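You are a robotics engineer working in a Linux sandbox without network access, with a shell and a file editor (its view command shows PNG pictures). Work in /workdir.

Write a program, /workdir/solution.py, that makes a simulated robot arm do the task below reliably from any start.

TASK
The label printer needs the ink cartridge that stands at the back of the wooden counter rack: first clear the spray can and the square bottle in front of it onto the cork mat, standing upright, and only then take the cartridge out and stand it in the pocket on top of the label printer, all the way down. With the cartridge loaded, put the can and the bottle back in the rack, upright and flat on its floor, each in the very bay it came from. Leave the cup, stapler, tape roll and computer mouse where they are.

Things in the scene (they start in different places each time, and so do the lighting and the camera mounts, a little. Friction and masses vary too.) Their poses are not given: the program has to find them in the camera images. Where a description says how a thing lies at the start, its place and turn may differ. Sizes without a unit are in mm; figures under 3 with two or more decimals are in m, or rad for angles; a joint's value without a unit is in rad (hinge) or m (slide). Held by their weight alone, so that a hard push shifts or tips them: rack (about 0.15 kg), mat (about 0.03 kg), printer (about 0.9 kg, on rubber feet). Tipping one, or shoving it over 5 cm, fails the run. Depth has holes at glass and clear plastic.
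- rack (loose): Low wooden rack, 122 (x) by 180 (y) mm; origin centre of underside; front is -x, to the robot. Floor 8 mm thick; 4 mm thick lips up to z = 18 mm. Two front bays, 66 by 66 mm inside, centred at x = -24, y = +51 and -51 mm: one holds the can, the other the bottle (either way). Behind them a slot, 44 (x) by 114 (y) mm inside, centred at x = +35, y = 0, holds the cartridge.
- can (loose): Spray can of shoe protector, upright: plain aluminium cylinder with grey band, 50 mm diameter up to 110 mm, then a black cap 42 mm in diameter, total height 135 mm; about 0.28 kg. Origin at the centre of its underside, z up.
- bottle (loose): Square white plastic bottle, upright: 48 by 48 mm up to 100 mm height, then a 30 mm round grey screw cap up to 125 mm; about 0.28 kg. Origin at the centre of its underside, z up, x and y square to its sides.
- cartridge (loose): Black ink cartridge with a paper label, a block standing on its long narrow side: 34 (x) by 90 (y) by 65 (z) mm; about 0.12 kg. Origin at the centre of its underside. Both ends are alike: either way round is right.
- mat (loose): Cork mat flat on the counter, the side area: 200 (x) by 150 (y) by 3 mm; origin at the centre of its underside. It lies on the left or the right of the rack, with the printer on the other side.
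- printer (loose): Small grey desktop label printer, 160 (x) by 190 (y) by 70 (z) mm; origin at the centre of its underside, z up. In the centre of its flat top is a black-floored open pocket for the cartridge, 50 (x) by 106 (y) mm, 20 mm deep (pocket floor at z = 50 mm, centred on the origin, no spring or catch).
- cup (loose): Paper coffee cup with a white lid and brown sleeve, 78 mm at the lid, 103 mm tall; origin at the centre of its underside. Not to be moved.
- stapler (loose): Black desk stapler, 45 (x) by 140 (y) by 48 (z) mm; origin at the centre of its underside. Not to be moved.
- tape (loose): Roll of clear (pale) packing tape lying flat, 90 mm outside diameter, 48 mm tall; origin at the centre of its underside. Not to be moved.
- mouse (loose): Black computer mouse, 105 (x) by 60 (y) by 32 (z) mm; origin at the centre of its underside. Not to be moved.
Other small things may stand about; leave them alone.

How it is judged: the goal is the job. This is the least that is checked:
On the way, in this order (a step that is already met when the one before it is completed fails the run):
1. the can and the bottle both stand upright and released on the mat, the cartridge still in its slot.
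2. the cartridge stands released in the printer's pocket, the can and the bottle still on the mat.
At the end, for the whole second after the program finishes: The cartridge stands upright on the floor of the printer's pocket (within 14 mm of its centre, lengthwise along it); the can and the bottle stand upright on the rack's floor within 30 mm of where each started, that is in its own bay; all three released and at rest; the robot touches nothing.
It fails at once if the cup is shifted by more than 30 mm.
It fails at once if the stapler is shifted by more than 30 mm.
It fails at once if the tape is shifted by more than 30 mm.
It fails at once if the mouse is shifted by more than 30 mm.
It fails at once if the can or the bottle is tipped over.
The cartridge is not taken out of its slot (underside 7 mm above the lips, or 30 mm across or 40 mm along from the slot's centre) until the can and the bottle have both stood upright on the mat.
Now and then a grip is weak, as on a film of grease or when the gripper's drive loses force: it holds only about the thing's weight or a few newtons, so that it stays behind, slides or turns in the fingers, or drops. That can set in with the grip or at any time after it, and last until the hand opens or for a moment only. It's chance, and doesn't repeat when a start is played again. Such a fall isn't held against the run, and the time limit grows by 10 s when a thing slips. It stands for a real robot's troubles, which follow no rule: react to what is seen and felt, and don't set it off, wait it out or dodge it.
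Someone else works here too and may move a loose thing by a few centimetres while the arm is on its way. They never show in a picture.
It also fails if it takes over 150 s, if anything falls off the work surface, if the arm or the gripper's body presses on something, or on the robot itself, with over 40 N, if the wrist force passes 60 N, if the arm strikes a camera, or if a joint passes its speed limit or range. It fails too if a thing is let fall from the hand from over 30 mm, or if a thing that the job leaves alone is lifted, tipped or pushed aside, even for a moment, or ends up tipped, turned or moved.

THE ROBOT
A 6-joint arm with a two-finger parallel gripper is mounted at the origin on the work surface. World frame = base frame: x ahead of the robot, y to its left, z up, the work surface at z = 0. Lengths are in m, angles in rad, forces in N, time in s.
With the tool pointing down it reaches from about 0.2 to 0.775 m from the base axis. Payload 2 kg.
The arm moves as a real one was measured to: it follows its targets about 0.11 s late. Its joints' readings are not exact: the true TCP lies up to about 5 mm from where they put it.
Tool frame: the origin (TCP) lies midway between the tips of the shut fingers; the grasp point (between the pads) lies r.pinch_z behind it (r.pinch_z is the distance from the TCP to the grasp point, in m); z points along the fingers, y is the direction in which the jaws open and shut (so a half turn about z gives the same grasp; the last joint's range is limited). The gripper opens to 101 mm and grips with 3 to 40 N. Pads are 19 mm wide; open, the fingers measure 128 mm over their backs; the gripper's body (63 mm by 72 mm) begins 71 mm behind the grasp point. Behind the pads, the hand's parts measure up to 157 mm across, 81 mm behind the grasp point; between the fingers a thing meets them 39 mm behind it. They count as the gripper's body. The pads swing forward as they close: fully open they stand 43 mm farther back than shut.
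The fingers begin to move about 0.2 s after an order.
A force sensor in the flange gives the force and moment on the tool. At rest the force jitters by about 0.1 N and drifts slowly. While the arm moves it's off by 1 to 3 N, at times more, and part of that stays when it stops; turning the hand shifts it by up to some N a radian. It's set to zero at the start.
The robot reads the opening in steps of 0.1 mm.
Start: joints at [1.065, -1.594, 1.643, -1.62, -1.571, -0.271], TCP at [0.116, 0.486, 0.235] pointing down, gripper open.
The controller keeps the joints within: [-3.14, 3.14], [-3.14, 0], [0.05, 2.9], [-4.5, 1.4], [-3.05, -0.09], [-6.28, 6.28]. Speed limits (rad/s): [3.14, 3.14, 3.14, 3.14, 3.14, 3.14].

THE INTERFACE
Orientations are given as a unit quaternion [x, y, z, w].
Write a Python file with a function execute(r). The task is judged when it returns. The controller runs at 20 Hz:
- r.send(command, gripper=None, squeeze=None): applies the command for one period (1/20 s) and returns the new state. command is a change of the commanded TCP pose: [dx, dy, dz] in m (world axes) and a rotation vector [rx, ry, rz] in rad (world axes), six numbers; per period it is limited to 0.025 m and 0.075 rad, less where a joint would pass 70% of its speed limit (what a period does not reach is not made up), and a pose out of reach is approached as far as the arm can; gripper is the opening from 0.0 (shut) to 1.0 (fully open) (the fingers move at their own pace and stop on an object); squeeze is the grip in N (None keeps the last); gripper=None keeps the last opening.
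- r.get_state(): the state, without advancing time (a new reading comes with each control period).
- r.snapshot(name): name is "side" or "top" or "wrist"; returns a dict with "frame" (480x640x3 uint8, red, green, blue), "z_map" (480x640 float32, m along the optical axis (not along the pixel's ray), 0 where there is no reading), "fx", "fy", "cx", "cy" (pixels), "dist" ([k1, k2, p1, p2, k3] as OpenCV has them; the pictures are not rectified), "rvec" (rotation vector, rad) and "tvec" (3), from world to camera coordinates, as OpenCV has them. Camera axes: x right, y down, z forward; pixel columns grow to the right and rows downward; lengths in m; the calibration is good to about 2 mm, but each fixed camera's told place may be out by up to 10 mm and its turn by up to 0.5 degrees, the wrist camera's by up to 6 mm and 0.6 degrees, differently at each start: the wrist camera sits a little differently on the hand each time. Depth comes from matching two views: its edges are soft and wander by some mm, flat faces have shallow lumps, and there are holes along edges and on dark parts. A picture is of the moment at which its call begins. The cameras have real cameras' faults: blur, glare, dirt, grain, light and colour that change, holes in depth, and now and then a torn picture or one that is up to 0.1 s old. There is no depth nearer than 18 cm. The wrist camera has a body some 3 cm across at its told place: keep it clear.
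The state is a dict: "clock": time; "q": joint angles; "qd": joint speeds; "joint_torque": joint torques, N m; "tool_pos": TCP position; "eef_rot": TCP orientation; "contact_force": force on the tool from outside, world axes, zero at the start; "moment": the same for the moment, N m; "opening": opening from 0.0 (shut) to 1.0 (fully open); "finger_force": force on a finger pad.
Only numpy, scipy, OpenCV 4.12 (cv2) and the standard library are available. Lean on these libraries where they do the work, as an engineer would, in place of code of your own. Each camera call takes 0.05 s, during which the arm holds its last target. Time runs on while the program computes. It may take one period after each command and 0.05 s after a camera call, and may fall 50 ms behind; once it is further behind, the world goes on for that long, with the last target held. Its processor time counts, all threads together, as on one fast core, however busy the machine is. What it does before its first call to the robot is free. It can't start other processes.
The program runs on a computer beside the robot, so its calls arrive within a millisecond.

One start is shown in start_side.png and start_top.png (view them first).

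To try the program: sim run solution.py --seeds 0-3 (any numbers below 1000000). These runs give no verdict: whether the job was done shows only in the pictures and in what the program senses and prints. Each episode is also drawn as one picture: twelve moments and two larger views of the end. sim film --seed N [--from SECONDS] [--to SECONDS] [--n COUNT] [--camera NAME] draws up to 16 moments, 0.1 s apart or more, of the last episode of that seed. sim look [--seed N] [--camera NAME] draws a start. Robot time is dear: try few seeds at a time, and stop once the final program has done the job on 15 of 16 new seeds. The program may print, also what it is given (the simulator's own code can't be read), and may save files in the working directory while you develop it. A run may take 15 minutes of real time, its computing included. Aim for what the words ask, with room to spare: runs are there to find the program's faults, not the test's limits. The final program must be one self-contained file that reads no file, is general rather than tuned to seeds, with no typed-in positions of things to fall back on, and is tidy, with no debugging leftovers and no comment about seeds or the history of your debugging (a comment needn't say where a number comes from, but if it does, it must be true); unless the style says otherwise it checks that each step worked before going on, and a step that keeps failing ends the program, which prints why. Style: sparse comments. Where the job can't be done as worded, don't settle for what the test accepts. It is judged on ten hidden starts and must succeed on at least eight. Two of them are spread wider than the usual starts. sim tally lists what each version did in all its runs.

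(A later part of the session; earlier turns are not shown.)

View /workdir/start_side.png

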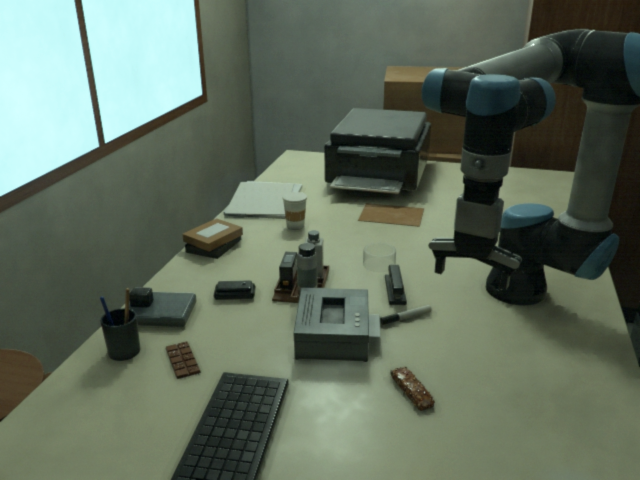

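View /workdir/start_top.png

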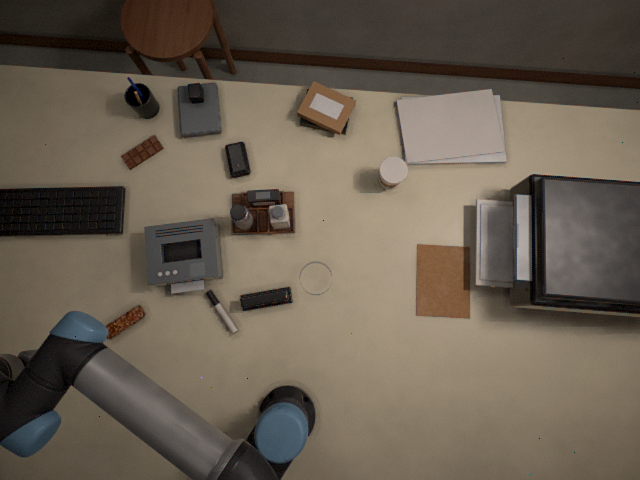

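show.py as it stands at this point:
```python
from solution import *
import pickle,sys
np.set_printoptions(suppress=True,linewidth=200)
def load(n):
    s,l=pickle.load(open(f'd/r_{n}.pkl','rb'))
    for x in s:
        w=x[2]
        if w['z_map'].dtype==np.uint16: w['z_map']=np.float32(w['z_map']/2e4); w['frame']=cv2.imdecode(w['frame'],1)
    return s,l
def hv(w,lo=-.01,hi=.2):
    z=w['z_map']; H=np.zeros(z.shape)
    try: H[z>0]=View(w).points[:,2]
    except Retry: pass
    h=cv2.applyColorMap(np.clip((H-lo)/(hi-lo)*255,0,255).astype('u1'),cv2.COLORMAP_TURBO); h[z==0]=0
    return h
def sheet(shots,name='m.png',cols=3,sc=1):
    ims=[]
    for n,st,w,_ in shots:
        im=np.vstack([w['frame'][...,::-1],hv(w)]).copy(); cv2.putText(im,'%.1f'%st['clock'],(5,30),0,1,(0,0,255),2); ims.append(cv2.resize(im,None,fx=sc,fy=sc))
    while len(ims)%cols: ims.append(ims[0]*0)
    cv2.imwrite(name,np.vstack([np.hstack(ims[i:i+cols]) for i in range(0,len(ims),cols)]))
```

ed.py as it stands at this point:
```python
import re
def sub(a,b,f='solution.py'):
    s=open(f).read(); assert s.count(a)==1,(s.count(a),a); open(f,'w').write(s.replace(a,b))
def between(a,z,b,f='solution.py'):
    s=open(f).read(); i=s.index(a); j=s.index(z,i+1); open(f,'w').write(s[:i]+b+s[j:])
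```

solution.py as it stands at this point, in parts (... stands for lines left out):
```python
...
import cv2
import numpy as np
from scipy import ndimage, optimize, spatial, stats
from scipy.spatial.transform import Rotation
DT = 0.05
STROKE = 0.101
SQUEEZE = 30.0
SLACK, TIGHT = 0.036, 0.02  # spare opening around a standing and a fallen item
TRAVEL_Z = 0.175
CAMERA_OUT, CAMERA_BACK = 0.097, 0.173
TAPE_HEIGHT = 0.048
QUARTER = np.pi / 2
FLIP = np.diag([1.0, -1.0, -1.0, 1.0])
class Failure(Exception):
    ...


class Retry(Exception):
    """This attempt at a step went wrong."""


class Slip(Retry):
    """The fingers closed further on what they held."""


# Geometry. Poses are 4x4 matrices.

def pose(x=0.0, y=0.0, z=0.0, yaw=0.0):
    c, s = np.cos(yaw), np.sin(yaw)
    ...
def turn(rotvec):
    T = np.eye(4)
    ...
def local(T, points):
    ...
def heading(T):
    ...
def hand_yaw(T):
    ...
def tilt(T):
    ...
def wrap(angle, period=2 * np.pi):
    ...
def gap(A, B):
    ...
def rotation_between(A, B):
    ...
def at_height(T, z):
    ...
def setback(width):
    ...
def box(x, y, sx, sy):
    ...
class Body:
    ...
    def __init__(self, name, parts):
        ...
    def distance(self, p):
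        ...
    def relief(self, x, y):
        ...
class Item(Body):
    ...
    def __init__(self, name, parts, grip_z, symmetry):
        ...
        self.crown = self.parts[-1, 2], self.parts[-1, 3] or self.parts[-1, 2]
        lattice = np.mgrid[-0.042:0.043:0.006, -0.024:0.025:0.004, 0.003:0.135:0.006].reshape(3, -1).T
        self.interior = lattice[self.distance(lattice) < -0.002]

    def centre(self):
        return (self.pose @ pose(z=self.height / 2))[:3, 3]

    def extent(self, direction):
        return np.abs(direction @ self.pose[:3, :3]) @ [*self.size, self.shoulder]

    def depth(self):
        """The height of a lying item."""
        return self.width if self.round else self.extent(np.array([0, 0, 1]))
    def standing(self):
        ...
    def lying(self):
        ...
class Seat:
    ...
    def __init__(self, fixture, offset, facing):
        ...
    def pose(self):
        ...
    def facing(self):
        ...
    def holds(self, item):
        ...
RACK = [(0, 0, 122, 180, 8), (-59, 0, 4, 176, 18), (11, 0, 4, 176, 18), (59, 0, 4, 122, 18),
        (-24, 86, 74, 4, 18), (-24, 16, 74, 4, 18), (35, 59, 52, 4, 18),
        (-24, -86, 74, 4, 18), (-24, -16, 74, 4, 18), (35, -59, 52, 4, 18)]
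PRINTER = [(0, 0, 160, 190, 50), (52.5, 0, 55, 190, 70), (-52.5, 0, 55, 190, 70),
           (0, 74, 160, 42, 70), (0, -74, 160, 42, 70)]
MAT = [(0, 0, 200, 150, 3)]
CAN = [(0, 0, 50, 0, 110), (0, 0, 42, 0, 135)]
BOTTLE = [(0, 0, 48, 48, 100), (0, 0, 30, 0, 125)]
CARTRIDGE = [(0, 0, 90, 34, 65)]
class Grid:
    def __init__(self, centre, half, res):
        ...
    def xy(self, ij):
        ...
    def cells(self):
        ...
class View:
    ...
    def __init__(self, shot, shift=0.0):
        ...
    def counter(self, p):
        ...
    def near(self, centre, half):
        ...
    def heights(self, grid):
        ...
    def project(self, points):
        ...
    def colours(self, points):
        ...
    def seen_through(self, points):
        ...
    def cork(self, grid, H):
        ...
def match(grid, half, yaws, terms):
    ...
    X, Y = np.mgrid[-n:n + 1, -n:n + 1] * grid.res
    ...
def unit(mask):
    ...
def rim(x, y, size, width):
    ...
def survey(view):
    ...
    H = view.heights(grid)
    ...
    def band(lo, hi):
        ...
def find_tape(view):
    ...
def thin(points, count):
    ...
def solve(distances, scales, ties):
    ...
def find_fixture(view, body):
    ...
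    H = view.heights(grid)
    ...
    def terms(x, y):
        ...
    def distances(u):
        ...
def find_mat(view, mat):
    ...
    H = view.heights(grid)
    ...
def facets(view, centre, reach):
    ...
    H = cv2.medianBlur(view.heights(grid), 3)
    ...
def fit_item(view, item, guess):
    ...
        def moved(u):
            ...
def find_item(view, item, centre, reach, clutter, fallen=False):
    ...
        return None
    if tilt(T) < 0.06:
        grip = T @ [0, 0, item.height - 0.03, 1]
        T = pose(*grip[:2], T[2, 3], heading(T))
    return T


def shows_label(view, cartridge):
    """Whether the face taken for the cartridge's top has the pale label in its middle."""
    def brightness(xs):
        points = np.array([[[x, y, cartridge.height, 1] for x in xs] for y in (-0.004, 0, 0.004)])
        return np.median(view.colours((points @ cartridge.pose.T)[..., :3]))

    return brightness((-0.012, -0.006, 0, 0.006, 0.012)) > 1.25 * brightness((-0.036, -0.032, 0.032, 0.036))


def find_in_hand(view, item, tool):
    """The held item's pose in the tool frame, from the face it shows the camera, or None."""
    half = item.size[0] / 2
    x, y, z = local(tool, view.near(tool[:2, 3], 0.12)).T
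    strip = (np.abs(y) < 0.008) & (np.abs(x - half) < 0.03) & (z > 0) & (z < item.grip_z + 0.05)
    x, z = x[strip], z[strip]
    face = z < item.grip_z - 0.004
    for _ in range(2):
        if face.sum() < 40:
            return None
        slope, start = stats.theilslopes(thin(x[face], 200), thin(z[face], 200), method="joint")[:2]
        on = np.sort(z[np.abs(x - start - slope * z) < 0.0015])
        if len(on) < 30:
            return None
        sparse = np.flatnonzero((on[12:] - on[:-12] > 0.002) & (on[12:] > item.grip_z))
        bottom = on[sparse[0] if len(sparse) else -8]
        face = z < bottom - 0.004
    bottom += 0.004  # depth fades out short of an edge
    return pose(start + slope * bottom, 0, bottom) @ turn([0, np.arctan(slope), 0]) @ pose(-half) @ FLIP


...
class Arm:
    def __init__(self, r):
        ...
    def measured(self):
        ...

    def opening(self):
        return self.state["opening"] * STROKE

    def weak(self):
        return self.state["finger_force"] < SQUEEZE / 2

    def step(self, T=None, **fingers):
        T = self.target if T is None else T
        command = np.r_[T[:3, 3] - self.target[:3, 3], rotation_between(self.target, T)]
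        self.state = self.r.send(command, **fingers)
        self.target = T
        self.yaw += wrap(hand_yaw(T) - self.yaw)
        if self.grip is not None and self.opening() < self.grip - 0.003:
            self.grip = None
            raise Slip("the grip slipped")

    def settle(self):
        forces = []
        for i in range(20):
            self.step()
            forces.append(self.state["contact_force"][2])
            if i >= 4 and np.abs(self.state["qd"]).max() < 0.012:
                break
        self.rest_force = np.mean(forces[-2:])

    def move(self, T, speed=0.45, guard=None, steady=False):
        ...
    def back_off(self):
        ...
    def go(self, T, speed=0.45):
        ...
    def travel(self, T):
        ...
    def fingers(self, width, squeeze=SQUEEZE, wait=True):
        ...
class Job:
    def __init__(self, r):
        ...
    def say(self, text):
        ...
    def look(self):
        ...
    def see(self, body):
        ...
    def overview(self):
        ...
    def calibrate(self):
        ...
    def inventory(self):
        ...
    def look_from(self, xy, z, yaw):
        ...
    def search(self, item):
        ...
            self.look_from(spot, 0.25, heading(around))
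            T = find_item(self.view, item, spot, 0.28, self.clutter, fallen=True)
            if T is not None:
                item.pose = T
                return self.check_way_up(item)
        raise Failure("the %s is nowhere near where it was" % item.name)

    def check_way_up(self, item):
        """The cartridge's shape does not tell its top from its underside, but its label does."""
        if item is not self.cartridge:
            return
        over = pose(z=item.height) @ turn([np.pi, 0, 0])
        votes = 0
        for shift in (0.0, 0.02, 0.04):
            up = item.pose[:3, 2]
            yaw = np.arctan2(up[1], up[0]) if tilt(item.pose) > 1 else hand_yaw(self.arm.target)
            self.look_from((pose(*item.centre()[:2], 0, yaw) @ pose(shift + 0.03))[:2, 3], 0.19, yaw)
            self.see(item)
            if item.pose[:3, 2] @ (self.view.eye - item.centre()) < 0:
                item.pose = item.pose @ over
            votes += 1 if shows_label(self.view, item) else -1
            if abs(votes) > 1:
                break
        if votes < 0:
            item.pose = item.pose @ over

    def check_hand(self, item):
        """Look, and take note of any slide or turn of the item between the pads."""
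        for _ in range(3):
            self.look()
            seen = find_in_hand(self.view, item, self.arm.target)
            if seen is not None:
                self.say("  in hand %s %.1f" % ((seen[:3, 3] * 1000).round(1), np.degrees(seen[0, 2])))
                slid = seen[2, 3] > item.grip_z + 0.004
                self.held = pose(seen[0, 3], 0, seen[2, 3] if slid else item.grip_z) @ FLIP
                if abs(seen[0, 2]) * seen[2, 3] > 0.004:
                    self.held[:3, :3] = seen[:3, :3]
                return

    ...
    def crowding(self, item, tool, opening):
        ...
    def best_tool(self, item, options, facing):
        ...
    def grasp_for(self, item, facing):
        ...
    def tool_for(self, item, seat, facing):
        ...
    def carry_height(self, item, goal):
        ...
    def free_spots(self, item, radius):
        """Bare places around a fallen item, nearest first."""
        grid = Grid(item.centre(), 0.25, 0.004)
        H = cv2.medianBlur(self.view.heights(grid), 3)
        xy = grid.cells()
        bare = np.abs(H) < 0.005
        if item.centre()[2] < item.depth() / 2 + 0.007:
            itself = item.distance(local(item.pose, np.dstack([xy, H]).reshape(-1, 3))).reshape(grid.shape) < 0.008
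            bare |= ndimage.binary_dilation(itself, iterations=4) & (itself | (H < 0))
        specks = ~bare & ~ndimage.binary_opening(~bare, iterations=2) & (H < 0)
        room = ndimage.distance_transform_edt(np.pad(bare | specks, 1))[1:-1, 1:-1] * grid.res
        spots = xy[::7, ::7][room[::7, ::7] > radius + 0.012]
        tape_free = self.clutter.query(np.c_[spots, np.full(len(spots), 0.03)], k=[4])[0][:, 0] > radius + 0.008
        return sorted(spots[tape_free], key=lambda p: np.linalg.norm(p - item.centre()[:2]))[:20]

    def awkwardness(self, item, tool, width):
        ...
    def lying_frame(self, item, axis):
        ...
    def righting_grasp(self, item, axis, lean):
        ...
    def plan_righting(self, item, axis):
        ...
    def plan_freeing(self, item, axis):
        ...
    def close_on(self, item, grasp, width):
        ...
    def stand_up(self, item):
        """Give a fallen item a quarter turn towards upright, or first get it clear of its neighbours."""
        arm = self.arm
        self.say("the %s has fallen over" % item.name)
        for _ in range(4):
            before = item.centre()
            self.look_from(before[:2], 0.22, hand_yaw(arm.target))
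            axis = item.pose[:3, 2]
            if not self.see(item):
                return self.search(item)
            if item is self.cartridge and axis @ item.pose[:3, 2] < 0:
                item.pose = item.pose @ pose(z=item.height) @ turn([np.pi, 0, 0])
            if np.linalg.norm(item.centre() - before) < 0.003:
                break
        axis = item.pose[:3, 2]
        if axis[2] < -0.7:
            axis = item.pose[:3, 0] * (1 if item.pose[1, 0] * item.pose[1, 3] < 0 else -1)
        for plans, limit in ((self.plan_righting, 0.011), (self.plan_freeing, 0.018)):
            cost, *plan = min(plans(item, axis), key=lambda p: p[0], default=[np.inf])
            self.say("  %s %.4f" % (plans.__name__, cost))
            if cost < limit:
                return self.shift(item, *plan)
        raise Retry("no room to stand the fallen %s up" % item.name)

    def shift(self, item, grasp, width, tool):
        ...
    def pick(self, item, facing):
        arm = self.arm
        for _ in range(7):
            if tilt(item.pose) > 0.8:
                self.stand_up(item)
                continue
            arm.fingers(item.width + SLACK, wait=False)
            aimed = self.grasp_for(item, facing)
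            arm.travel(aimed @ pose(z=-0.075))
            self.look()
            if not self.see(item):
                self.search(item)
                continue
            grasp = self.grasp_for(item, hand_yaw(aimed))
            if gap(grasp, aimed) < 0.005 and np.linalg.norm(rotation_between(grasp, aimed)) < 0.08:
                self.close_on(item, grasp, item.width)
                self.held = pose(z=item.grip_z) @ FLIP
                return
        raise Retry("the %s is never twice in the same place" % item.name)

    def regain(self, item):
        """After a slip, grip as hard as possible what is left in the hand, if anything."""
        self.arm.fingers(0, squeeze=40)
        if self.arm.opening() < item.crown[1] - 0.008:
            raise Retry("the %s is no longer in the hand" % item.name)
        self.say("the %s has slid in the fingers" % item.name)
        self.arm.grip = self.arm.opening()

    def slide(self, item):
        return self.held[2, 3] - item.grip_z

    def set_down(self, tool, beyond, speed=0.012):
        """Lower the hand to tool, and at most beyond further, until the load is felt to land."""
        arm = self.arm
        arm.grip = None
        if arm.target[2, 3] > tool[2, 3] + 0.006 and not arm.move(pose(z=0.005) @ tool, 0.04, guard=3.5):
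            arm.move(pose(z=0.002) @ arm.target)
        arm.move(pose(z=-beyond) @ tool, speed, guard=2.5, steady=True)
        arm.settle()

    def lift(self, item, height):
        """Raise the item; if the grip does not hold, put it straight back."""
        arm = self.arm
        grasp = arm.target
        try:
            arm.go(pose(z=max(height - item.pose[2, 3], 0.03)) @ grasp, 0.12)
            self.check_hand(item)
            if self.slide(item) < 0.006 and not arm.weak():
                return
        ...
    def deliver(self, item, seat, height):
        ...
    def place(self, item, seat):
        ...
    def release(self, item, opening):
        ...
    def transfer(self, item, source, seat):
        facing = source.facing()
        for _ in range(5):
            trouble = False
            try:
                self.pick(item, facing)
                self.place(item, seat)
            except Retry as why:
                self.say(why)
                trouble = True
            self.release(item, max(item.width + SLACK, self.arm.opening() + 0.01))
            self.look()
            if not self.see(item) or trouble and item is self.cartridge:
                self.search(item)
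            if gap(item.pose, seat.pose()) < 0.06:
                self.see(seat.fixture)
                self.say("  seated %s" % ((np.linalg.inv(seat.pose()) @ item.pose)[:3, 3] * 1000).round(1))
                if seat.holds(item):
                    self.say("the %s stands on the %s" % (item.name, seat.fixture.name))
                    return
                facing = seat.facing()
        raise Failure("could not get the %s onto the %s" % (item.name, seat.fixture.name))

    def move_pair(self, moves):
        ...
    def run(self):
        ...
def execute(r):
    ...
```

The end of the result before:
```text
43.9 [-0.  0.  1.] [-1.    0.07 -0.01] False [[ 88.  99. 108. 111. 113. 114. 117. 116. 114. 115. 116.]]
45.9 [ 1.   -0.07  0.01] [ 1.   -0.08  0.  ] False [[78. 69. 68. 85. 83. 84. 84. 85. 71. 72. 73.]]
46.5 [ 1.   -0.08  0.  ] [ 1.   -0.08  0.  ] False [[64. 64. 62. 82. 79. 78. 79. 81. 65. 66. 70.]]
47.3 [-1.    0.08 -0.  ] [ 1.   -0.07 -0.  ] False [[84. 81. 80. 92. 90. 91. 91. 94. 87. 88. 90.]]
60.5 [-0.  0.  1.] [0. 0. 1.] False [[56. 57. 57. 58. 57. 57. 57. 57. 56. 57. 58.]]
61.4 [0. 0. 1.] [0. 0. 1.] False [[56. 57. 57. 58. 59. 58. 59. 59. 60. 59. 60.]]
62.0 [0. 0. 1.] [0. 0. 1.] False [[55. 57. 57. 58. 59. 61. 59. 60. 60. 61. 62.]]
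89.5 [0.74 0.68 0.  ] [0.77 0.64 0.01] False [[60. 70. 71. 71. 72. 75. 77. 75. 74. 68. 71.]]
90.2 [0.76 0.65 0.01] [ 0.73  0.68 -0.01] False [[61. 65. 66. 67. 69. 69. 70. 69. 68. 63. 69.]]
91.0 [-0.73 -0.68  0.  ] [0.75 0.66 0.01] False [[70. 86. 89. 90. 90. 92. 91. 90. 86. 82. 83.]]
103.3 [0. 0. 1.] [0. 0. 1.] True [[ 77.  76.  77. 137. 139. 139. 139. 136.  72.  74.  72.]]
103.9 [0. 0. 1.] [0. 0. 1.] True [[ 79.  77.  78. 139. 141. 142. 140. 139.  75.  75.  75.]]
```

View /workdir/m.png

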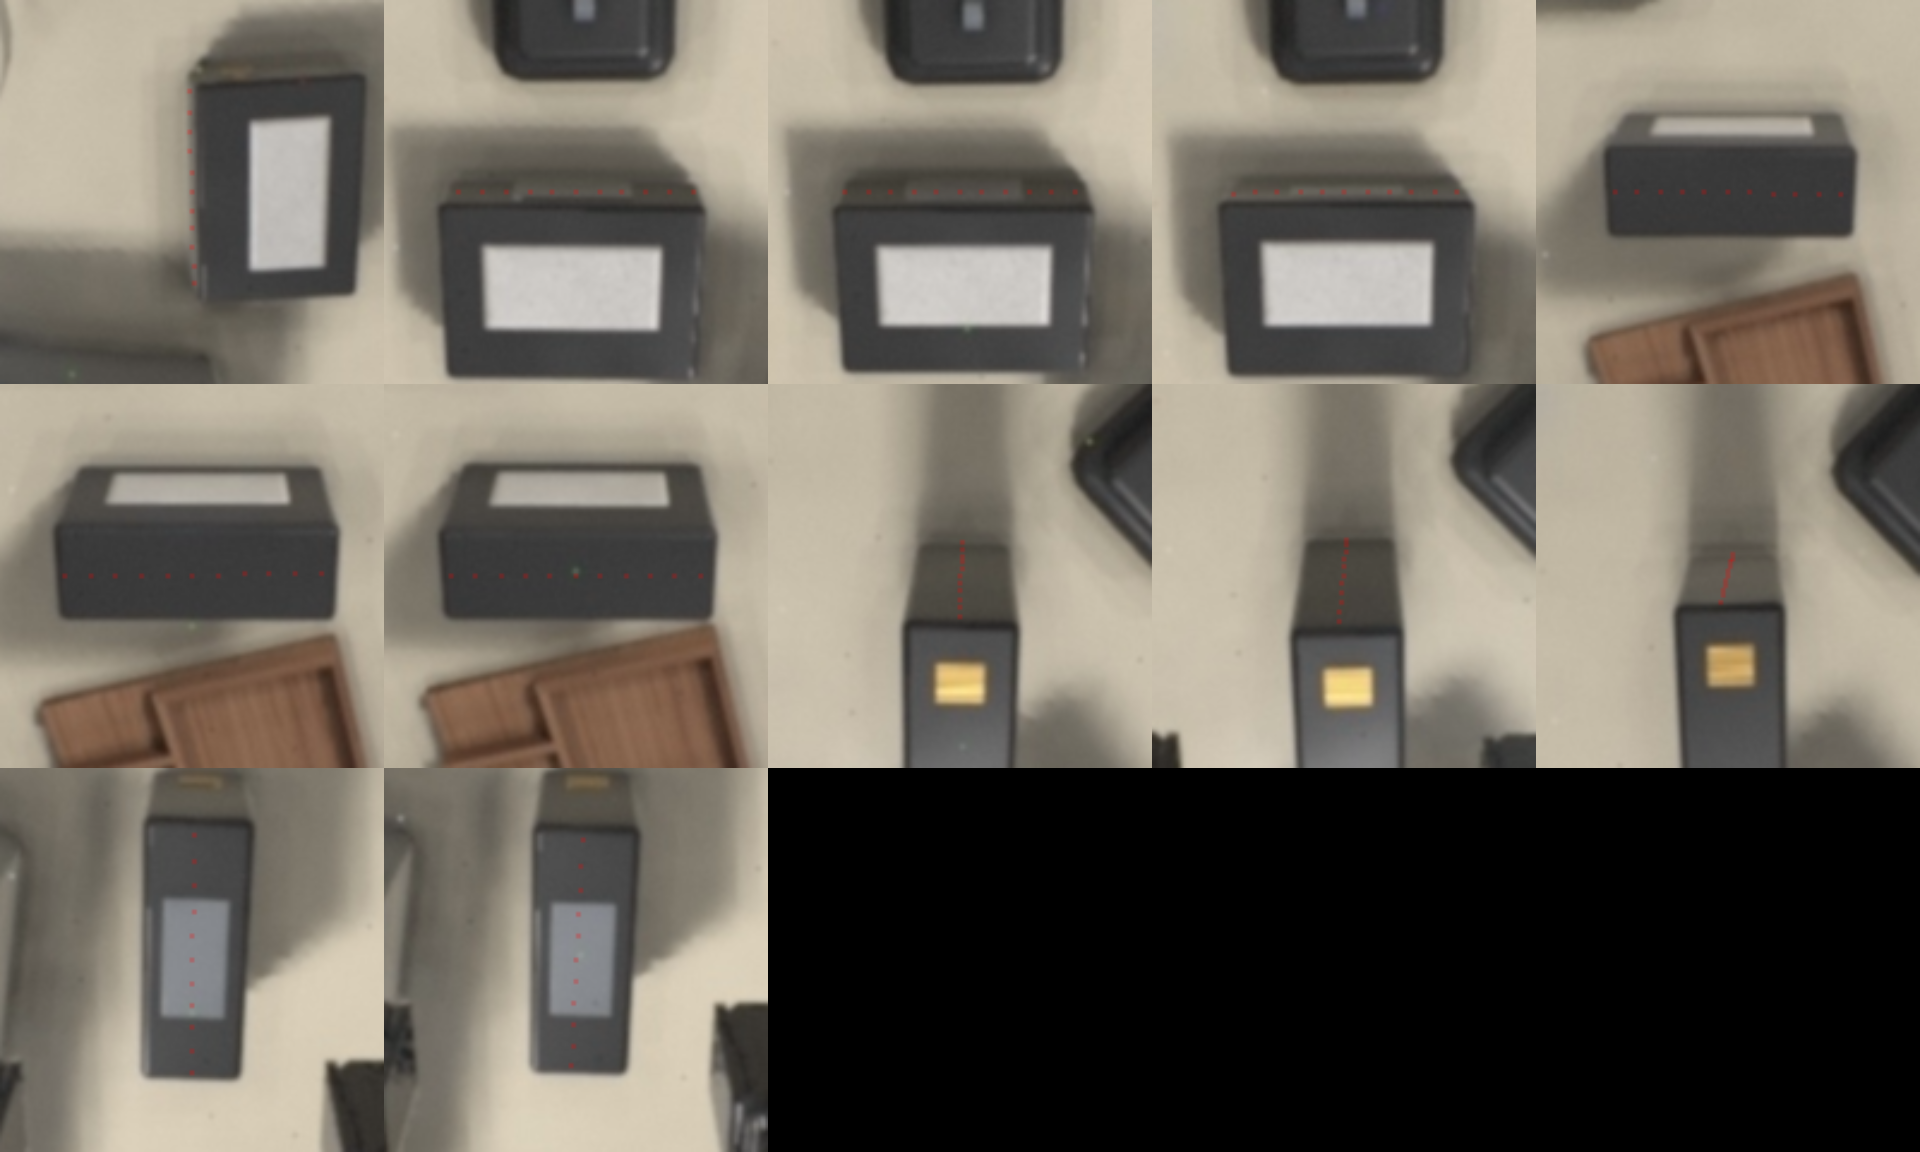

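```bash
cd /workdir; python3 -c "
from show import *
s,l=load(69402)
for st,c,k in l:
  t=st['clock']
  if 69<t<71.2 and int(t*20)%2==0: print(round(t,2),st['tool_pos'].round(3),st['contact_force'].round(1),round(st['opening']*101,1),round(st['finger_force'],1),k)
print([round(st['clock'],1) for st,c,k in l if abs(st['qd']).max()>2.05])
"
cat > e7.py <<'E'
from ed import *
between("def shows_label","def find_in_hand",'''def marks_agree(view, cartridge):
    """Whether the cartridge's top label, or the gold contact low on its end, is where its pose puts it."""
    def brightness(xs, zs):
        points = np.array([[[x, y, z, 1] for x in xs for z in zs] for y in (-0.004, 0, 0.004)])
        return np.median(view.colours((points @ cartridge.pose.T)[..., :3])[..., 0])

    if abs(cartridge.pose[2, 0]) > 0.7:
        end = [np.sign(cartridge.pose[2, 0]) * cartridge.size[0] / 2]
        return brightness(end, (0.014, 0.017, 0.02)) > brightness(end, (0.045, 0.048, 0.051))
    top = [cartridge.height]
    return brightness((-0.012, -0.006, 0, 0.006, 0.012), top) > 1.15 * brightness((-0.034, -0.03, 0.03, 0.034), top)


''')
between("    def check_way_up","    def check_hand",'''    def check_way_up(self, item):
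        """The cartridge's shape does not tell its top from its underside, but its markings do."""
        if item is not self.cartridge:
            return
        if abs(item.pose[2, 1]) > 0.7:
            if (np.linalg.norm(item.centre()[:2]) - 0.5) * (item.pose[:2, 2] @ item.centre()[:2]) > 0:
                item.invert()
            up = item.pose[:2, 2]
            self.arm.fingers(STROKE, wait=False)
            self.look_from(item.centre()[:2] + 0.11 * up, TRAVEL_Z, np.arctan2(up[1], up[0]))
        votes = 0
        for _ in range(3):
            self.look()
            votes += marks_agree(self.view, item)
        if votes < 2:
            item.invert()

''')
sub('''    def extent(''','''    def invert(self):
        self.pose = self.pose @ pose(z=self.height) @ turn([np.pi, 0, 0])

    def extent(''')
sub('''                item.pose = item.pose @ pose(z=item.height) @ turn([np.pi, 0, 0])''','''                item.invert()''')
sub('''            if not self.see(item) or trouble and item is self.cartridge:
                self.search(item)
''','''            if not self.see(item):
                self.search(item)
            elif trouble:
                self.check_way_up(item)
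''')
sub("room[::7, ::7] > radius + 0.012","room[::7, ::7] > radius + 0.007")
sub('"""The fingers closed further on what they held."""','"""The grip went weak, or the fingers closed further on what they held."""')
between("    def step(self","    def settle",'''    def send(self, T, **fingers):
        command = np.r_[T[:3, 3] - self.target[:3, 3], rotation_between(self.target, T)]
        self.state = self.r.send(command, **fingers)
        self.target = T
        self.yaw += wrap(hand_yaw(T) - self.yaw)

    def step(self, T=None, **fingers):
        """One control period; brakes and raises Slip if a watched grip gives way."""
        T = self.target if T is None else T
        pace, was_weak = T[:3, 3] - self.target[:3, 3], self.weak()
        self.send(T, **fingers)
        if self.grip is not None and (self.opening() < self.grip - 0.003 or self.weak() and not was_weak):
            self.grip = None
            for share in (0.66, 0.33):
                self.send(pose(*(share * pace)) @ self.target)
            raise Slip("the grip slipped")

''')
between("    def set_down","    def lift",'''    def set_down(self, tool, beyond, speed=0.012):
        """Lower the hand to tool, and at most beyond further, until the load is felt to land."""
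        arm = self.arm
        arm.grip = None
        for above, pace, steady in ((0.04, 0.08, False), (0.004, 0.022, True)):
            if arm.target[2, 3] > tool[2, 3] + above + 0.001:
                if not arm.move(pose(z=above) @ tool, pace, guard=3.5, steady=steady):
                    arm.move(pose(z=0.002) @ arm.target)
                    break
        arm.move(pose(z=-beyond) @ tool, speed, guard=2.5, steady=True)
        arm.settle()

''')
sub('self.say("the %s has slid in the fingers" % item.name)','self.say("the grip on the %s gave way, but it is still held" % item.name)')
E
python3 e7.py; sed -n '/^class Job/,$p' solution.py
```

```text
69.1 [ 0.561 -0.081  0.083] [-1.8  9.4 -5.8] 54.0 0.0 {}
69.2 [ 0.561 -0.081  0.082] [-2.1  9.4 -5.9] 54.0 0.0 {}
69.3 [ 0.561 -0.081  0.082] [-2.7  9.2 -4.8] 54.0 0.0 {}
69.4 [ 0.563 -0.082  0.08 ] [-2.6  9.5 -4.7] 54.0 0.0 {}
69.5 [ 0.569 -0.082  0.074] [-3.   9.  -4.9] 54.0 0.0 {}
69.6 [ 0.577 -0.083  0.066] [-3.   9.4 -5.2] 54.0 0.0 {}
69.7 [ 0.586 -0.084  0.057] [-1.5  8.4 -5.3] 54.0 0.0 {}
69.8 [ 0.595 -0.084  0.049] [-2.   9.  -6.5] 54.0 0.0 {}
69.9 [ 0.6   -0.085  0.043] [-2.   9.7 -6.6] 54.0 0.0 {}
70.0 [ 0.602 -0.085  0.04 ] [-0.9  9.7 -5.4] 54.0 0.0 {}
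70.1 [ 0.603 -0.085  0.04 ] [-1.5  9.2 -5.3] 54.0 0.0 {}
70.2 [ 0.603 -0.085  0.04 ] [-1.4  9.2 -5.6] 42.6 0.0 {}
70.3 [ 0.603 -0.085  0.04 ] [-1.8  9.  -4.4] 33.4 28.6 {}
70.4 [ 0.603 -0.085  0.04 ] [-1.6  9.  -4. ] 33.4 28.6 {}
70.5 [ 0.603 -0.085  0.04 ] [-1.4  8.7 -6.8] 33.8 10.7 {}
70.6 [ 0.603 -0.085  0.043] [-1.9  9.  -6.7] 33.9 4.9 {}
70.7 [ 0.603 -0.085  0.051] [-1.8  9.2 -7. ] 33.9 4.1 {}
70.8 [ 0.603 -0.085  0.064] [-2.4  9.5 -6.3] 33.2 4.1 {}
70.9 [ 0.603 -0.085  0.08 ] [-3.4  9.3 -4.1] 15.0 0.0 {'gripper': 0.0, 'squeeze': 40}
71.0 [ 0.603 -0.085  0.088] [-2.3  8.5 -4.7] 0.1 0.0 {}
71.1 [ 0.603 -0.085  0.089] [-2.1  8.9 -5.1] -0.0 0.0 {}
[73.8, 73.9, 74.0, 74.0, 74.0]
class Job:
    def __init__(self, r):
        self.r = r
        self.arm = Arm(r)
        self.rack, self.printer, self.mat = Body("rack", RACK), Body("printer", PRINTER), Body("mat", MAT)
        self.can = Item("can", CAN, 0.086, 4)
        self.bottle = Item("bottle", BOTTLE, 0.076, 4)
        self.cartridge = Item("cartridge", CARTRIDGE, 0.027, 2)
        self.items = [self.can, self.bottle, self.cartridge]
        self.mount = np.zeros(3)
        self.side = 1
        self.view = None
        self.held = None
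        self.clutter = None

    def say(self, text):
        print("%5.1f s  %s" % (self.r.get_state()["clock"], text))

    # Looking.

    def look(self):
        for _ in range(4):
            try:
                self.view = View(self.r.snapshot("wrist"), self.arm.target[:3, :3] @ self.mount)
                return
            except Retry:
                self.arm.step()
        raise Failure("the wrist camera does not show the counter")

    def see(self, body):
        """Update a body's pose from the last picture; returns whether it was found."""
        if body in self.items:
            T = find_item(self.view, body, body.centre(), 0.11, self.clutter, fallen=tilt(body.pose) > 0.5)
        else:
            T = (find_mat if body is self.mat else find_fixture)(self.view, body)
        if T is not None:
            body.pose = T
        return T is not None

    def overview(self):
        bodies = self.rack, self.printer, self.mat
        for _ in range(4):
            view = View(self.r.snapshot("top"))
            found = survey(view)
            missing = [body.name for body, (score, _) in zip(bodies, found) if score < 0.5]
            if not missing:
                break
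            self.arm.go(pose(z=0.02, yaw=0.15) @ self.arm.target)
        else:
            raise Failure("the overhead camera does not show the " + ", ".join(missing))
        for body, (_, T) in zip(bodies, found):
            body.pose = T
        self.side = 1 if local(self.rack.pose, self.printer.pose[:3, 3])[1] < 0 else -1
        p = view.points[(view.points[:, 2] > 0.025) & (view.points[:, 2] < 0.25)]
        self.clutter = spatial.KDTree(np.vstack([p[~box(*local(self.rack.pose, p).T[:2], 0.16, 0.22)], find_tape(view)]))

    def calibrate(self):
        """Find the wrist camera's mounting error by viewing the rack with the hand turned three ways."""
        for sense in (-self.side, self.side, -self.side):
            centre = self.rack.pose
            rows, places, planes = [], [], []
            for k in (1, 0, -1):
                self.arm.go(centre @ pose(z=0.2, yaw=k * sense * QUARTER) @ FLIP)
                for _ in range(3):
                    self.look()
                    if self.see(self.rack):
                        rows.append(np.c_[np.eye(2), -self.arm.target[:2, :2]])
                        places.append(self.rack.pose[:2, 3])
                        planes.append(self.view.plane)
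                        break
            if len(places) < 3:
                continue
            A, b = np.vstack(rows), np.concatenate(places)
            u = np.linalg.lstsq(A, b, rcond=None)[0]
            if np.abs(A @ u - b).max() < 0.002 and np.linalg.norm(u[2:]) < 0.011:
                self.mount[:2] = u[2:]
                # The slope that does not turn with the hand is the hand's own lean. The counter's
                # apparent height is blamed half on the arm and half on the camera.
                self.arm.offset = -(planes[0] + planes[2]) / 2 * [CAMERA_BACK, CAMERA_BACK, 0.5]
                self.arm.target = self.arm.measured()
                return
        raise Failure("the wrist camera gives no consistent view of the rack")

    def inventory(self):
        """Find the three items; returns the can and the bottle, the one nearer the mat first."""
        for k in (1, 1, 0, -1):
            self.arm.go(self.rack.pose @ pose(z=0.2, yaw=k * self.side * QUARTER) @ FLIP)
            self.look()
            self.see(self.rack)
            for item in self.items:
                if item.pose is None:
                    item.pose = find_item(self.view, item, self.rack.pose[:2, 3], 0.13, self.clutter)
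            if all(item.pose is not None for item in self.items):
                return sorted(self.items[:2], key=lambda i: -self.side * local(self.rack.pose, i.centre())[1])
        raise Failure("not found in the rack: " + ", ".join(i.name for i in self.items if i.pose is None))

    def look_from(self, xy, z, yaw):
        radius = np.linalg.norm(xy)
        self.arm.travel(pose(*(xy * np.clip(radius, 0.28, 0.72) / radius), z, yaw) @ FLIP)
        self.look()

    def search(self, item):
        """Look for an item, standing or fallen, around where it was last known."""
        around = pose(*item.centre()[:2], 0, hand_yaw(self.arm.target))
        for x, y in ((0, 0), (-0.06, 0.03), (0.12, 0), (-0.2, 0), (0, 0.22), (0, -0.22), (0.2, 0.15), (0.2, -0.15)):
            spot = (around @ pose(x, y))[:2, 3]
            self.look_from(spot, 0.25, heading(around))
            T = find_item(self.view, item, spot, 0.28, self.clutter, fallen=True)
            if T is not None:
                item.pose = T
                return self.check_way_up(item)
        raise Failure("the %s is nowhere near where it was" % item.name)

    def check_way_up(self, item):
        """The cartridge's shape does not tell its top from its underside, but its markings do."""
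        if item is not self.cartridge:
            return
        if abs(item.pose[2, 1]) > 0.7:
            if (np.linalg.norm(item.centre()[:2]) - 0.5) * (item.pose[:2, 2] @ item.centre()[:2]) > 0:
                item.invert()
            up = item.pose[:2, 2]
            self.arm.fingers(STROKE, wait=False)
            self.look_from(item.centre()[:2] + 0.11 * up, TRAVEL_Z, np.arctan2(up[1], up[0]))
        votes = 0
        for _ in range(3):
            self.look()
            votes += marks_agree(self.view, item)
        if votes < 2:
            item.invert()

    def check_hand(self, item):
        """Look, and take note of any slide or turn of the item between the pads."""
        for _ in range(3):
            self.look()
            seen = find_in_hand(self.view, item, self.arm.target)
            if seen is not None:
                self.say("  in hand %s %.1f" % ((seen[:3, 3] * 1000).round(1), np.degrees(seen[0, 2])))
                slid = seen[2, 3] > item.grip_z + 0.004
                self.held = pose(seen[0, 3], 0, seen[2, 3] if slid else item.grip_z) @ FLIP
                if abs(seen[0, 2]) * seen[2, 3] > 0.004:
                    self.held[:3, :3] = seen[:3, :3]
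                return

    # Planning.

    def crowding(self, item, tool, opening):
        """How far the open hand at this pose would come into the margin left around other things."""
        opening = min(opening, STROKE)
        y, z = opening / 2 + 0.006, -setback(opening)
        balls = np.array([(0, y, z - 0.008, 0.009), (0, y + 0.004, z - 0.035, 0.014), (0, y + 0.004, -0.09, 0.022),
                          (0, 0, -0.12, 0.045), (0, 0, -0.19, 0.045), (0, 0, -0.27, 0.06), (0, 0, -0.333, 0.1),
                          (CAMERA_OUT, 0, -CAMERA_BACK, 0.03)])
        balls = np.vstack([balls, balls[:3] * [1, -1, 1, 1]])
        p = balls[:, :3] @ tool[:3, :3].T + tool[:3, 3]
        room = [other.distance(local(other.pose, p)) for other in self.items if other is not item]
        room.append(self.clutter.query(p, k=[4])[0][:, 0])
        return max(0.0, 0.015 - (np.min(room, axis=0) - balls[:, 3]).min())

    def best_tool(self, item, options, facing):
        return min(options, key=lambda T: abs(wrap(hand_yaw(T) - facing))
                   + 200 * self.crowding(item, T, item.width + SLACK))

    def grasp_for(self, item, facing):
        spins = facing - heading(item.pose) + np.radians(np.arange(0, 360, 30)) if item.round else item.spins
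        return self.best_tool(item, [item.pose @ pose(z=item.grip_z, yaw=a) @ FLIP for a in spins], facing)

    def tool_for(self, item, seat, facing):
        return self.best_tool(item, [seat.pose() @ pose(yaw=a) @ np.linalg.inv(self.held) for a in item.spins], facing)

    def carry_height(self, item, goal):
        """Height for the item's underside that clears everything along the way."""
        path = np.linspace(item.pose[:3, 3], goal[:3, 3], 40)
        radius = np.hypot(*item.size) / 2
        p = self.clutter.data
        near = spatial.KDTree(path[:, :2]).query(p[:, :2])[0] < radius + 0.04
        tops = [TAPE_HEIGHT, *np.sort(p[near, 2])[:-8]]
        if item is self.cartridge:
            tops.append(self.printer.height)
        for other in self.items:
            path[:, 2] = other.centre()[2]
            if other is not item and other.distance(local(other.pose, path)).min() < radius + 0.004:
                tops.append(other.pose[2, 3] + other.height)
        return max(tops) + 0.02

    def free_spots(self, item, radius):
        """Bare places around a fallen item, nearest first."""
        grid = Grid(item.centre(), 0.25, 0.004)
        H = cv2.medianBlur(self.view.heights(grid), 3)
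        xy = grid.cells()
        bare = np.abs(H) < 0.005
        if item.centre()[2] < item.depth() / 2 + 0.007:
            itself = item.distance(local(item.pose, np.dstack([xy, H]).reshape(-1, 3))).reshape(grid.shape) < 0.008
            bare |= ndimage.binary_dilation(itself, iterations=4) & (itself | (H < 0))
        specks = ~bare & ~ndimage.binary_opening(~bare, iterations=2) & (H < 0)
        room = ndimage.distance_transform_edt(np.pad(bare | specks, 1))[1:-1, 1:-1] * grid.res
        spots = xy[::7, ::7][room[::7, ::7] > radius + 0.007]
        tape_free = self.clutter.query(np.c_[spots, np.full(len(spots), 0.03)], k=[4])[0][:, 0] > radius + 0.008
        return sorted(spots[tape_free], key=lambda p: np.linalg.norm(p - item.centre()[:2]))[:20]

    def awkwardness(self, item, tool, width):
        wrist = np.linalg.norm((tool @ pose(z=-0.333))[:2, 3])
        return self.crowding(item, tool, width + TIGHT) + max(0, wrist - 0.76, 0.3 - wrist) / 3

    def lying_frame(self, item, axis):
        """A frame in the middle of a lying item, with x along axis and z up; and the item's sizes in it."""
        up = np.array([0, 0, 1.0]) - axis[2] * axis
        if not item.round:
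            sides = np.hstack([item.pose[:3, :3], -item.pose[:3, :3]])
            up = sides[:, (up @ sides).argmax()]
        up = up / np.linalg.norm(up)
        frame = item.pose @ pose(z=item.shoulder / 2)
        frame[:3, :3] = np.c_[axis, np.cross(up, axis), up]
        return frame, (item.shoulder, *item.size) if item.round else [item.extent(v) for v in frame[:3, :3].T]

    def righting_grasp(self, item, axis, lean):
        """A grasp near the end that is to come up, leaning towards it: (tool, width, frame of the other end)."""
        frame, (length, width, depth) = self.lying_frame(item, -axis)
        pads = frame @ pose(0.013 - length / 2, 0, 0 if item.round else depth / 2 - 0.013) @ turn([0, -lean, 0])
        return pads @ FLIP @ pose(z=0.012 + setback(width)), width, frame @ pose(length / 2) @ turn([0, -QUARTER, 0])

    def plan_righting(self, item, axis):
        """Plans (cost, grasp, width, final tool) that stand a lying item on end."""
        spots = self.free_spots(item, np.hypot(*item.size) / 2)
        for lean in np.radians((45, 35, 25)):
            grasp, width, foot = self.righting_grasp(item, axis, lean)
            cost = self.awkwardness(item, grasp, width) + 0.006 * abs(lean - np.pi / 4)
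            for rank, spot in enumerate(spots if cost < 0.012 else []):
                for spin in np.radians(np.arange(-180, 180, 45)):
                    tool = pose(*spot, 0, hand_yaw(grasp) + spin) @ np.linalg.inv(foot) @ grasp
                    yield cost + self.awkwardness(item, tool, width) + 3e-4 * abs(spin) + 5e-5 * rank, grasp, width, tool

    def plan_freeing(self, item, axis):
        """Plans that only move a lying item to where it can be stood up."""
        spots = self.free_spots(item, np.hypot(item.size[0], item.height) / 2)
        later, later_width, _ = self.righting_grasp(item, axis, np.pi / 4)
        frame, sizes = self.lying_frame(item, axis)
        for k, width in enumerate((sizes[1], sizes[0]) * 2):
            tips = max(0.012, sizes[2] - 0.034) - sizes[2] / 2
            grasp = frame @ pose(z=tips - setback(width), yaw=k * QUARTER) @ FLIP
            cost = self.awkwardness(item, grasp, width) + 3e-4 * abs(wrap(hand_yaw(grasp) - self.arm.yaw))
            for spot in spots if width < 0.095 else []:
                for spin in np.radians(np.arange(-180, 180, 45)):
                    move = pose(*spot, sizes[2] / 2, heading(frame) + spin) @ np.linalg.inv(frame)
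                    yield (cost + self.awkwardness(item, move @ grasp, width) + 3e-4 * abs(spin)
                           + self.awkwardness(item, move @ later, later_width), grasp, width, move @ grasp)

    # Handling.

    def close_on(self, item, grasp, width):
        arm = self.arm
        if not arm.move(grasp, 0.14, guard=6):
            raise Retry("the hand met something on its way to the %s" % item.name)
        arm.fingers(0)
        if abs(arm.opening() - width) > 0.004:
            raise Retry("the fingers closed to %.0f mm on the %s" % (arm.opening() * 1000, item.name))
        if arm.weak():
            raise Retry("the grip on the %s is weak" % item.name)
        arm.grip = arm.opening()

    def stand_up(self, item):
        """Give a fallen item a quarter turn towards upright, or first get it clear of its neighbours."""
        arm = self.arm
        self.say("the %s has fallen over" % item.name)
        for _ in range(4):
            before = item.centre()
            self.look_from(before[:2], 0.22, hand_yaw(arm.target))
            axis = item.pose[:3, 2]
            if not self.see(item):
                return self.search(item)
            if item is self.cartridge and axis @ item.pose[:3, 2] < 0:
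                item.invert()
            if np.linalg.norm(item.centre() - before) < 0.003:
                break
        axis = item.pose[:3, 2]
        if axis[2] < -0.7:
            axis = item.pose[:3, 0] * (1 if item.pose[1, 0] * item.pose[1, 3] < 0 else -1)
        for plans, limit in ((self.plan_righting, 0.011), (self.plan_freeing, 0.018)):
            cost, *plan = min(plans(item, axis), key=lambda p: p[0], default=[np.inf])
            self.say("  %s %.4f" % (plans.__name__, cost))
            if cost < limit:
                return self.shift(item, *plan)
        raise Retry("no room to stand the fallen %s up" % item.name)

    def shift(self, item, grasp, width, tool):
        """Take a fallen item at grasp and put it down with the hand at tool."""
        arm = self.arm
        arm.fingers(width + TIGHT, wait=False)
        arm.move(at_height(grasp @ pose(z=-0.06), 0.2))
        arm.go(grasp @ pose(z=-0.06))
        self.close_on(item, grasp, width)
        self.held = np.linalg.inv(grasp) @ item.pose
        try:
            height = self.carry_height(item, tool) + max(tool[2, 3] + 0.02, 0.06)
            arm.move(at_height(grasp, height), 0.2)
            arm.move(at_height(tool, height), 0.2)
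            arm.go(pose(z=0.018) @ tool, 0.15)
            self.set_down(tool, 0.008)
        except Slip:
            self.regain(item)
            self.set_down(arm.target, arm.target[2, 3] - 0.025, 0.025)
        self.release(item, width + TIGHT)
        self.search(item)

    def pick(self, item, facing):
        arm = self.arm
        for _ in range(7):
            if tilt(item.pose) > 0.8:
                self.stand_up(item)
                continue
            arm.fingers(item.width + SLACK, wait=False)
            aimed = self.grasp_for(item, facing)
            arm.travel(aimed @ pose(z=-0.075))
            self.look()
            if not self.see(item):
                self.search(item)
                continue
            grasp = self.grasp_for(item, hand_yaw(aimed))
            if gap(grasp, aimed) < 0.005 and np.linalg.norm(rotation_between(grasp, aimed)) < 0.08:
                self.close_on(item, grasp, item.width)
                self.held = pose(z=item.grip_z) @ FLIP
                return
        raise Retry("the %s is never twice in the same place" % item.name)

    def regain(self, item):
        """After a slip, grip as hard as possible what is left in the hand, if anything."""
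        self.arm.fingers(0, squeeze=40)
        if self.arm.opening() < item.crown[1] - 0.008:
            raise Retry("the %s is no longer in the hand" % item.name)
        self.say("the grip on the %s gave way, but it is still held" % item.name)
        self.arm.grip = self.arm.opening()

    def slide(self, item):
        return self.held[2, 3] - item.grip_z

    def set_down(self, tool, beyond, speed=0.012):
        """Lower the hand to tool, and at most beyond further, until the load is felt to land."""
        arm = self.arm
        arm.grip = None
        for above, pace, steady in ((0.04, 0.08, False), (0.004, 0.022, True)):
            if arm.target[2, 3] > tool[2, 3] + above + 0.001:
                if not arm.move(pose(z=above) @ tool, pace, guard=3.5, steady=steady):
                    arm.move(pose(z=0.002) @ arm.target)
                    break
        arm.move(pose(z=-beyond) @ tool, speed, guard=2.5, steady=True)
        arm.settle()

    def lift(self, item, height):
        """Raise the item; if the grip does not hold, put it straight back."""
        arm = self.arm
        grasp = arm.target
        try:
            arm.go(pose(z=max(height - item.pose[2, 3], 0.03)) @ grasp, 0.12)
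            self.check_hand(item)
            if self.slide(item) < 0.006 and not arm.weak():
                return
        except Slip:
            self.regain(item)
            self.check_hand(item)
        self.set_down(pose(z=min(self.slide(item), arm.target[2, 3] - grasp[2, 3])) @ grasp, self.slide(item) + 0.003)
        raise Retry("the grip on the %s is weak" % item.name)

    def deliver(self, item, seat, height):
        arm, fixture = self.arm, seat.fixture
        tool = self.tool_for(item, seat, seat.facing())
        high = height - seat.offset[2, 3]
        low = fixture.height + 0.016 - seat.offset[2, 3]
        if gap(arm.target, tool) > 0.01:
            if arm.target[2, 3] < tool[2, 3] + high - 0.008:
                arm.move(at_height(arm.target, tool[2, 3] + high), 0.12)
            arm.go(pose(z=high) @ tool, 0.25)
        blocked = False
        for _ in range(9):
            self.check_hand(item)
            if not self.see(fixture):
                self.say("  no " + fixture.name)
                arm.go(at_height(arm.target, min(arm.target[2, 3] + 0.04, 0.27)))
                continue
            tool = self.tool_for(item, seat, hand_yaw(tool))
            self.say("  %s %.1f" % (fixture.name, gap(arm.target, tool) * 1000))
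            error = gap(arm.target, tool)
            if error < (0.008 if fixture is self.mat else 0.003) and arm.target[2, 3] < tool[2, 3] + low + 0.005:
                self.set_down(tool, self.slide(item) + 0.003)
                self.say("  down at %.1f" % ((arm.target[2, 3] - tool[2, 3]) * 1000))
                if arm.target[2, 3] < tool[2, 3] + 0.006 or fixture is self.mat or blocked:
                    return
                self.check_hand(item)
                if (arm.target @ self.held)[2, 3] < seat.offset[2, 3] + 0.005:
                    return
                self.say("the %s landed too high" % item.name)
                blocked, arm.grip = True, arm.opening()
            elif error > 0.008:
                arm.move(at_height(tool, max(arm.target[2, 3], tool[2, 3] + low)), 0.15)
            arm.go(pose(z=low) @ tool, 0.12)
        raise Failure("no steady view of the %s" % fixture.name)

    def place(self, item, seat):
        height = self.carry_height(item, seat.pose())
        self.lift(item, height)
        while True:
            try:
                return self.deliver(item, seat, height)
            except Slip:
                self.regain(item)
                self.check_hand(item)

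    def release(self, item, opening):
        """Open and draw back along the fingers."""
        arm = self.arm
        if self.held is not None:
            item.pose = arm.target @ self.held
            self.held = None
        arm.fingers(opening)
        if arm.target[2, 3] < 0.2:
            arm.go(arm.target @ pose(z=-0.075), 0.25)

    def transfer(self, item, source, seat):
        facing = source.facing()
        for _ in range(5):
            trouble = False
            try:
                self.pick(item, facing)
                self.place(item, seat)
            except Retry as why:
                self.say(why)
                trouble = True
            self.release(item, max(item.width + SLACK, self.arm.opening() + 0.01))
            self.look()
            if not self.see(item):
                self.search(item)
            elif trouble:
                self.check_way_up(item)
            if gap(item.pose, seat.pose()) < 0.06:
                self.see(seat.fixture)
                self.say("  seated %s" % ((np.linalg.inv(seat.pose()) @ item.pose)[:3, 3] * 1000).round(1))
                if seat.holds(item):
                    self.say("the %s stands on the %s" % (item.name, seat.fixture.name))
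                    return
                facing = seat.facing()
        raise Failure("could not get the %s onto the %s" % (item.name, seat.fixture.name))

    def move_pair(self, moves):
        """Make two transfers to one fixture, then make sure that both items are still in place."""
        for move in moves:
            self.transfer(*move)
        fixture = moves[0][2].fixture
        for _ in range(3):
            self.look_from(fixture.pose[:2, 3], 0.23, hand_yaw(self.arm.target))
            self.see(fixture)
            astray = []
            for item, _, seat in moves:
                if not self.see(item):
                    self.search(item)
                if not seat.holds(item):
                    astray.append((item, seat, seat))
            if not astray:
                return
            for move in astray:
                self.transfer(*move)
        raise Failure("the can and the bottle do not stay in place on the " + fixture.name)

    def run(self):
        self.overview()
        self.calibrate()
        near, far = self.inventory()
        inward = self.side * QUARTER
        near_bay, far_bay = (Seat(self.rack, pose(-0.024, 0.051 * k * self.side, 0.008), inward) for k in (1, -1))
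        front, back = Seat(self.mat, pose(-0.05, 0, 0.003), np.pi), Seat(self.mat, pose(0.05, 0, 0.003), 0)
        slot = Seat(self.rack, pose(0.035, 0, 0.008, QUARTER), inward)
        pocket = Seat(self.printer, pose(0, 0, 0.05, QUARTER), inward)
        self.move_pair([(near, near_bay, front), (far, far_bay, back)])
        self.transfer(self.cartridge, slot, pocket)
        self.move_pair([(far, back, far_bay), (near, front, near_bay)])


def execute(r):
    job = Job(r)
    try:
        job.run()
        job.say("done")
    except (Failure, Retry) as why:
        job.say("stopped: %s" % why)
```

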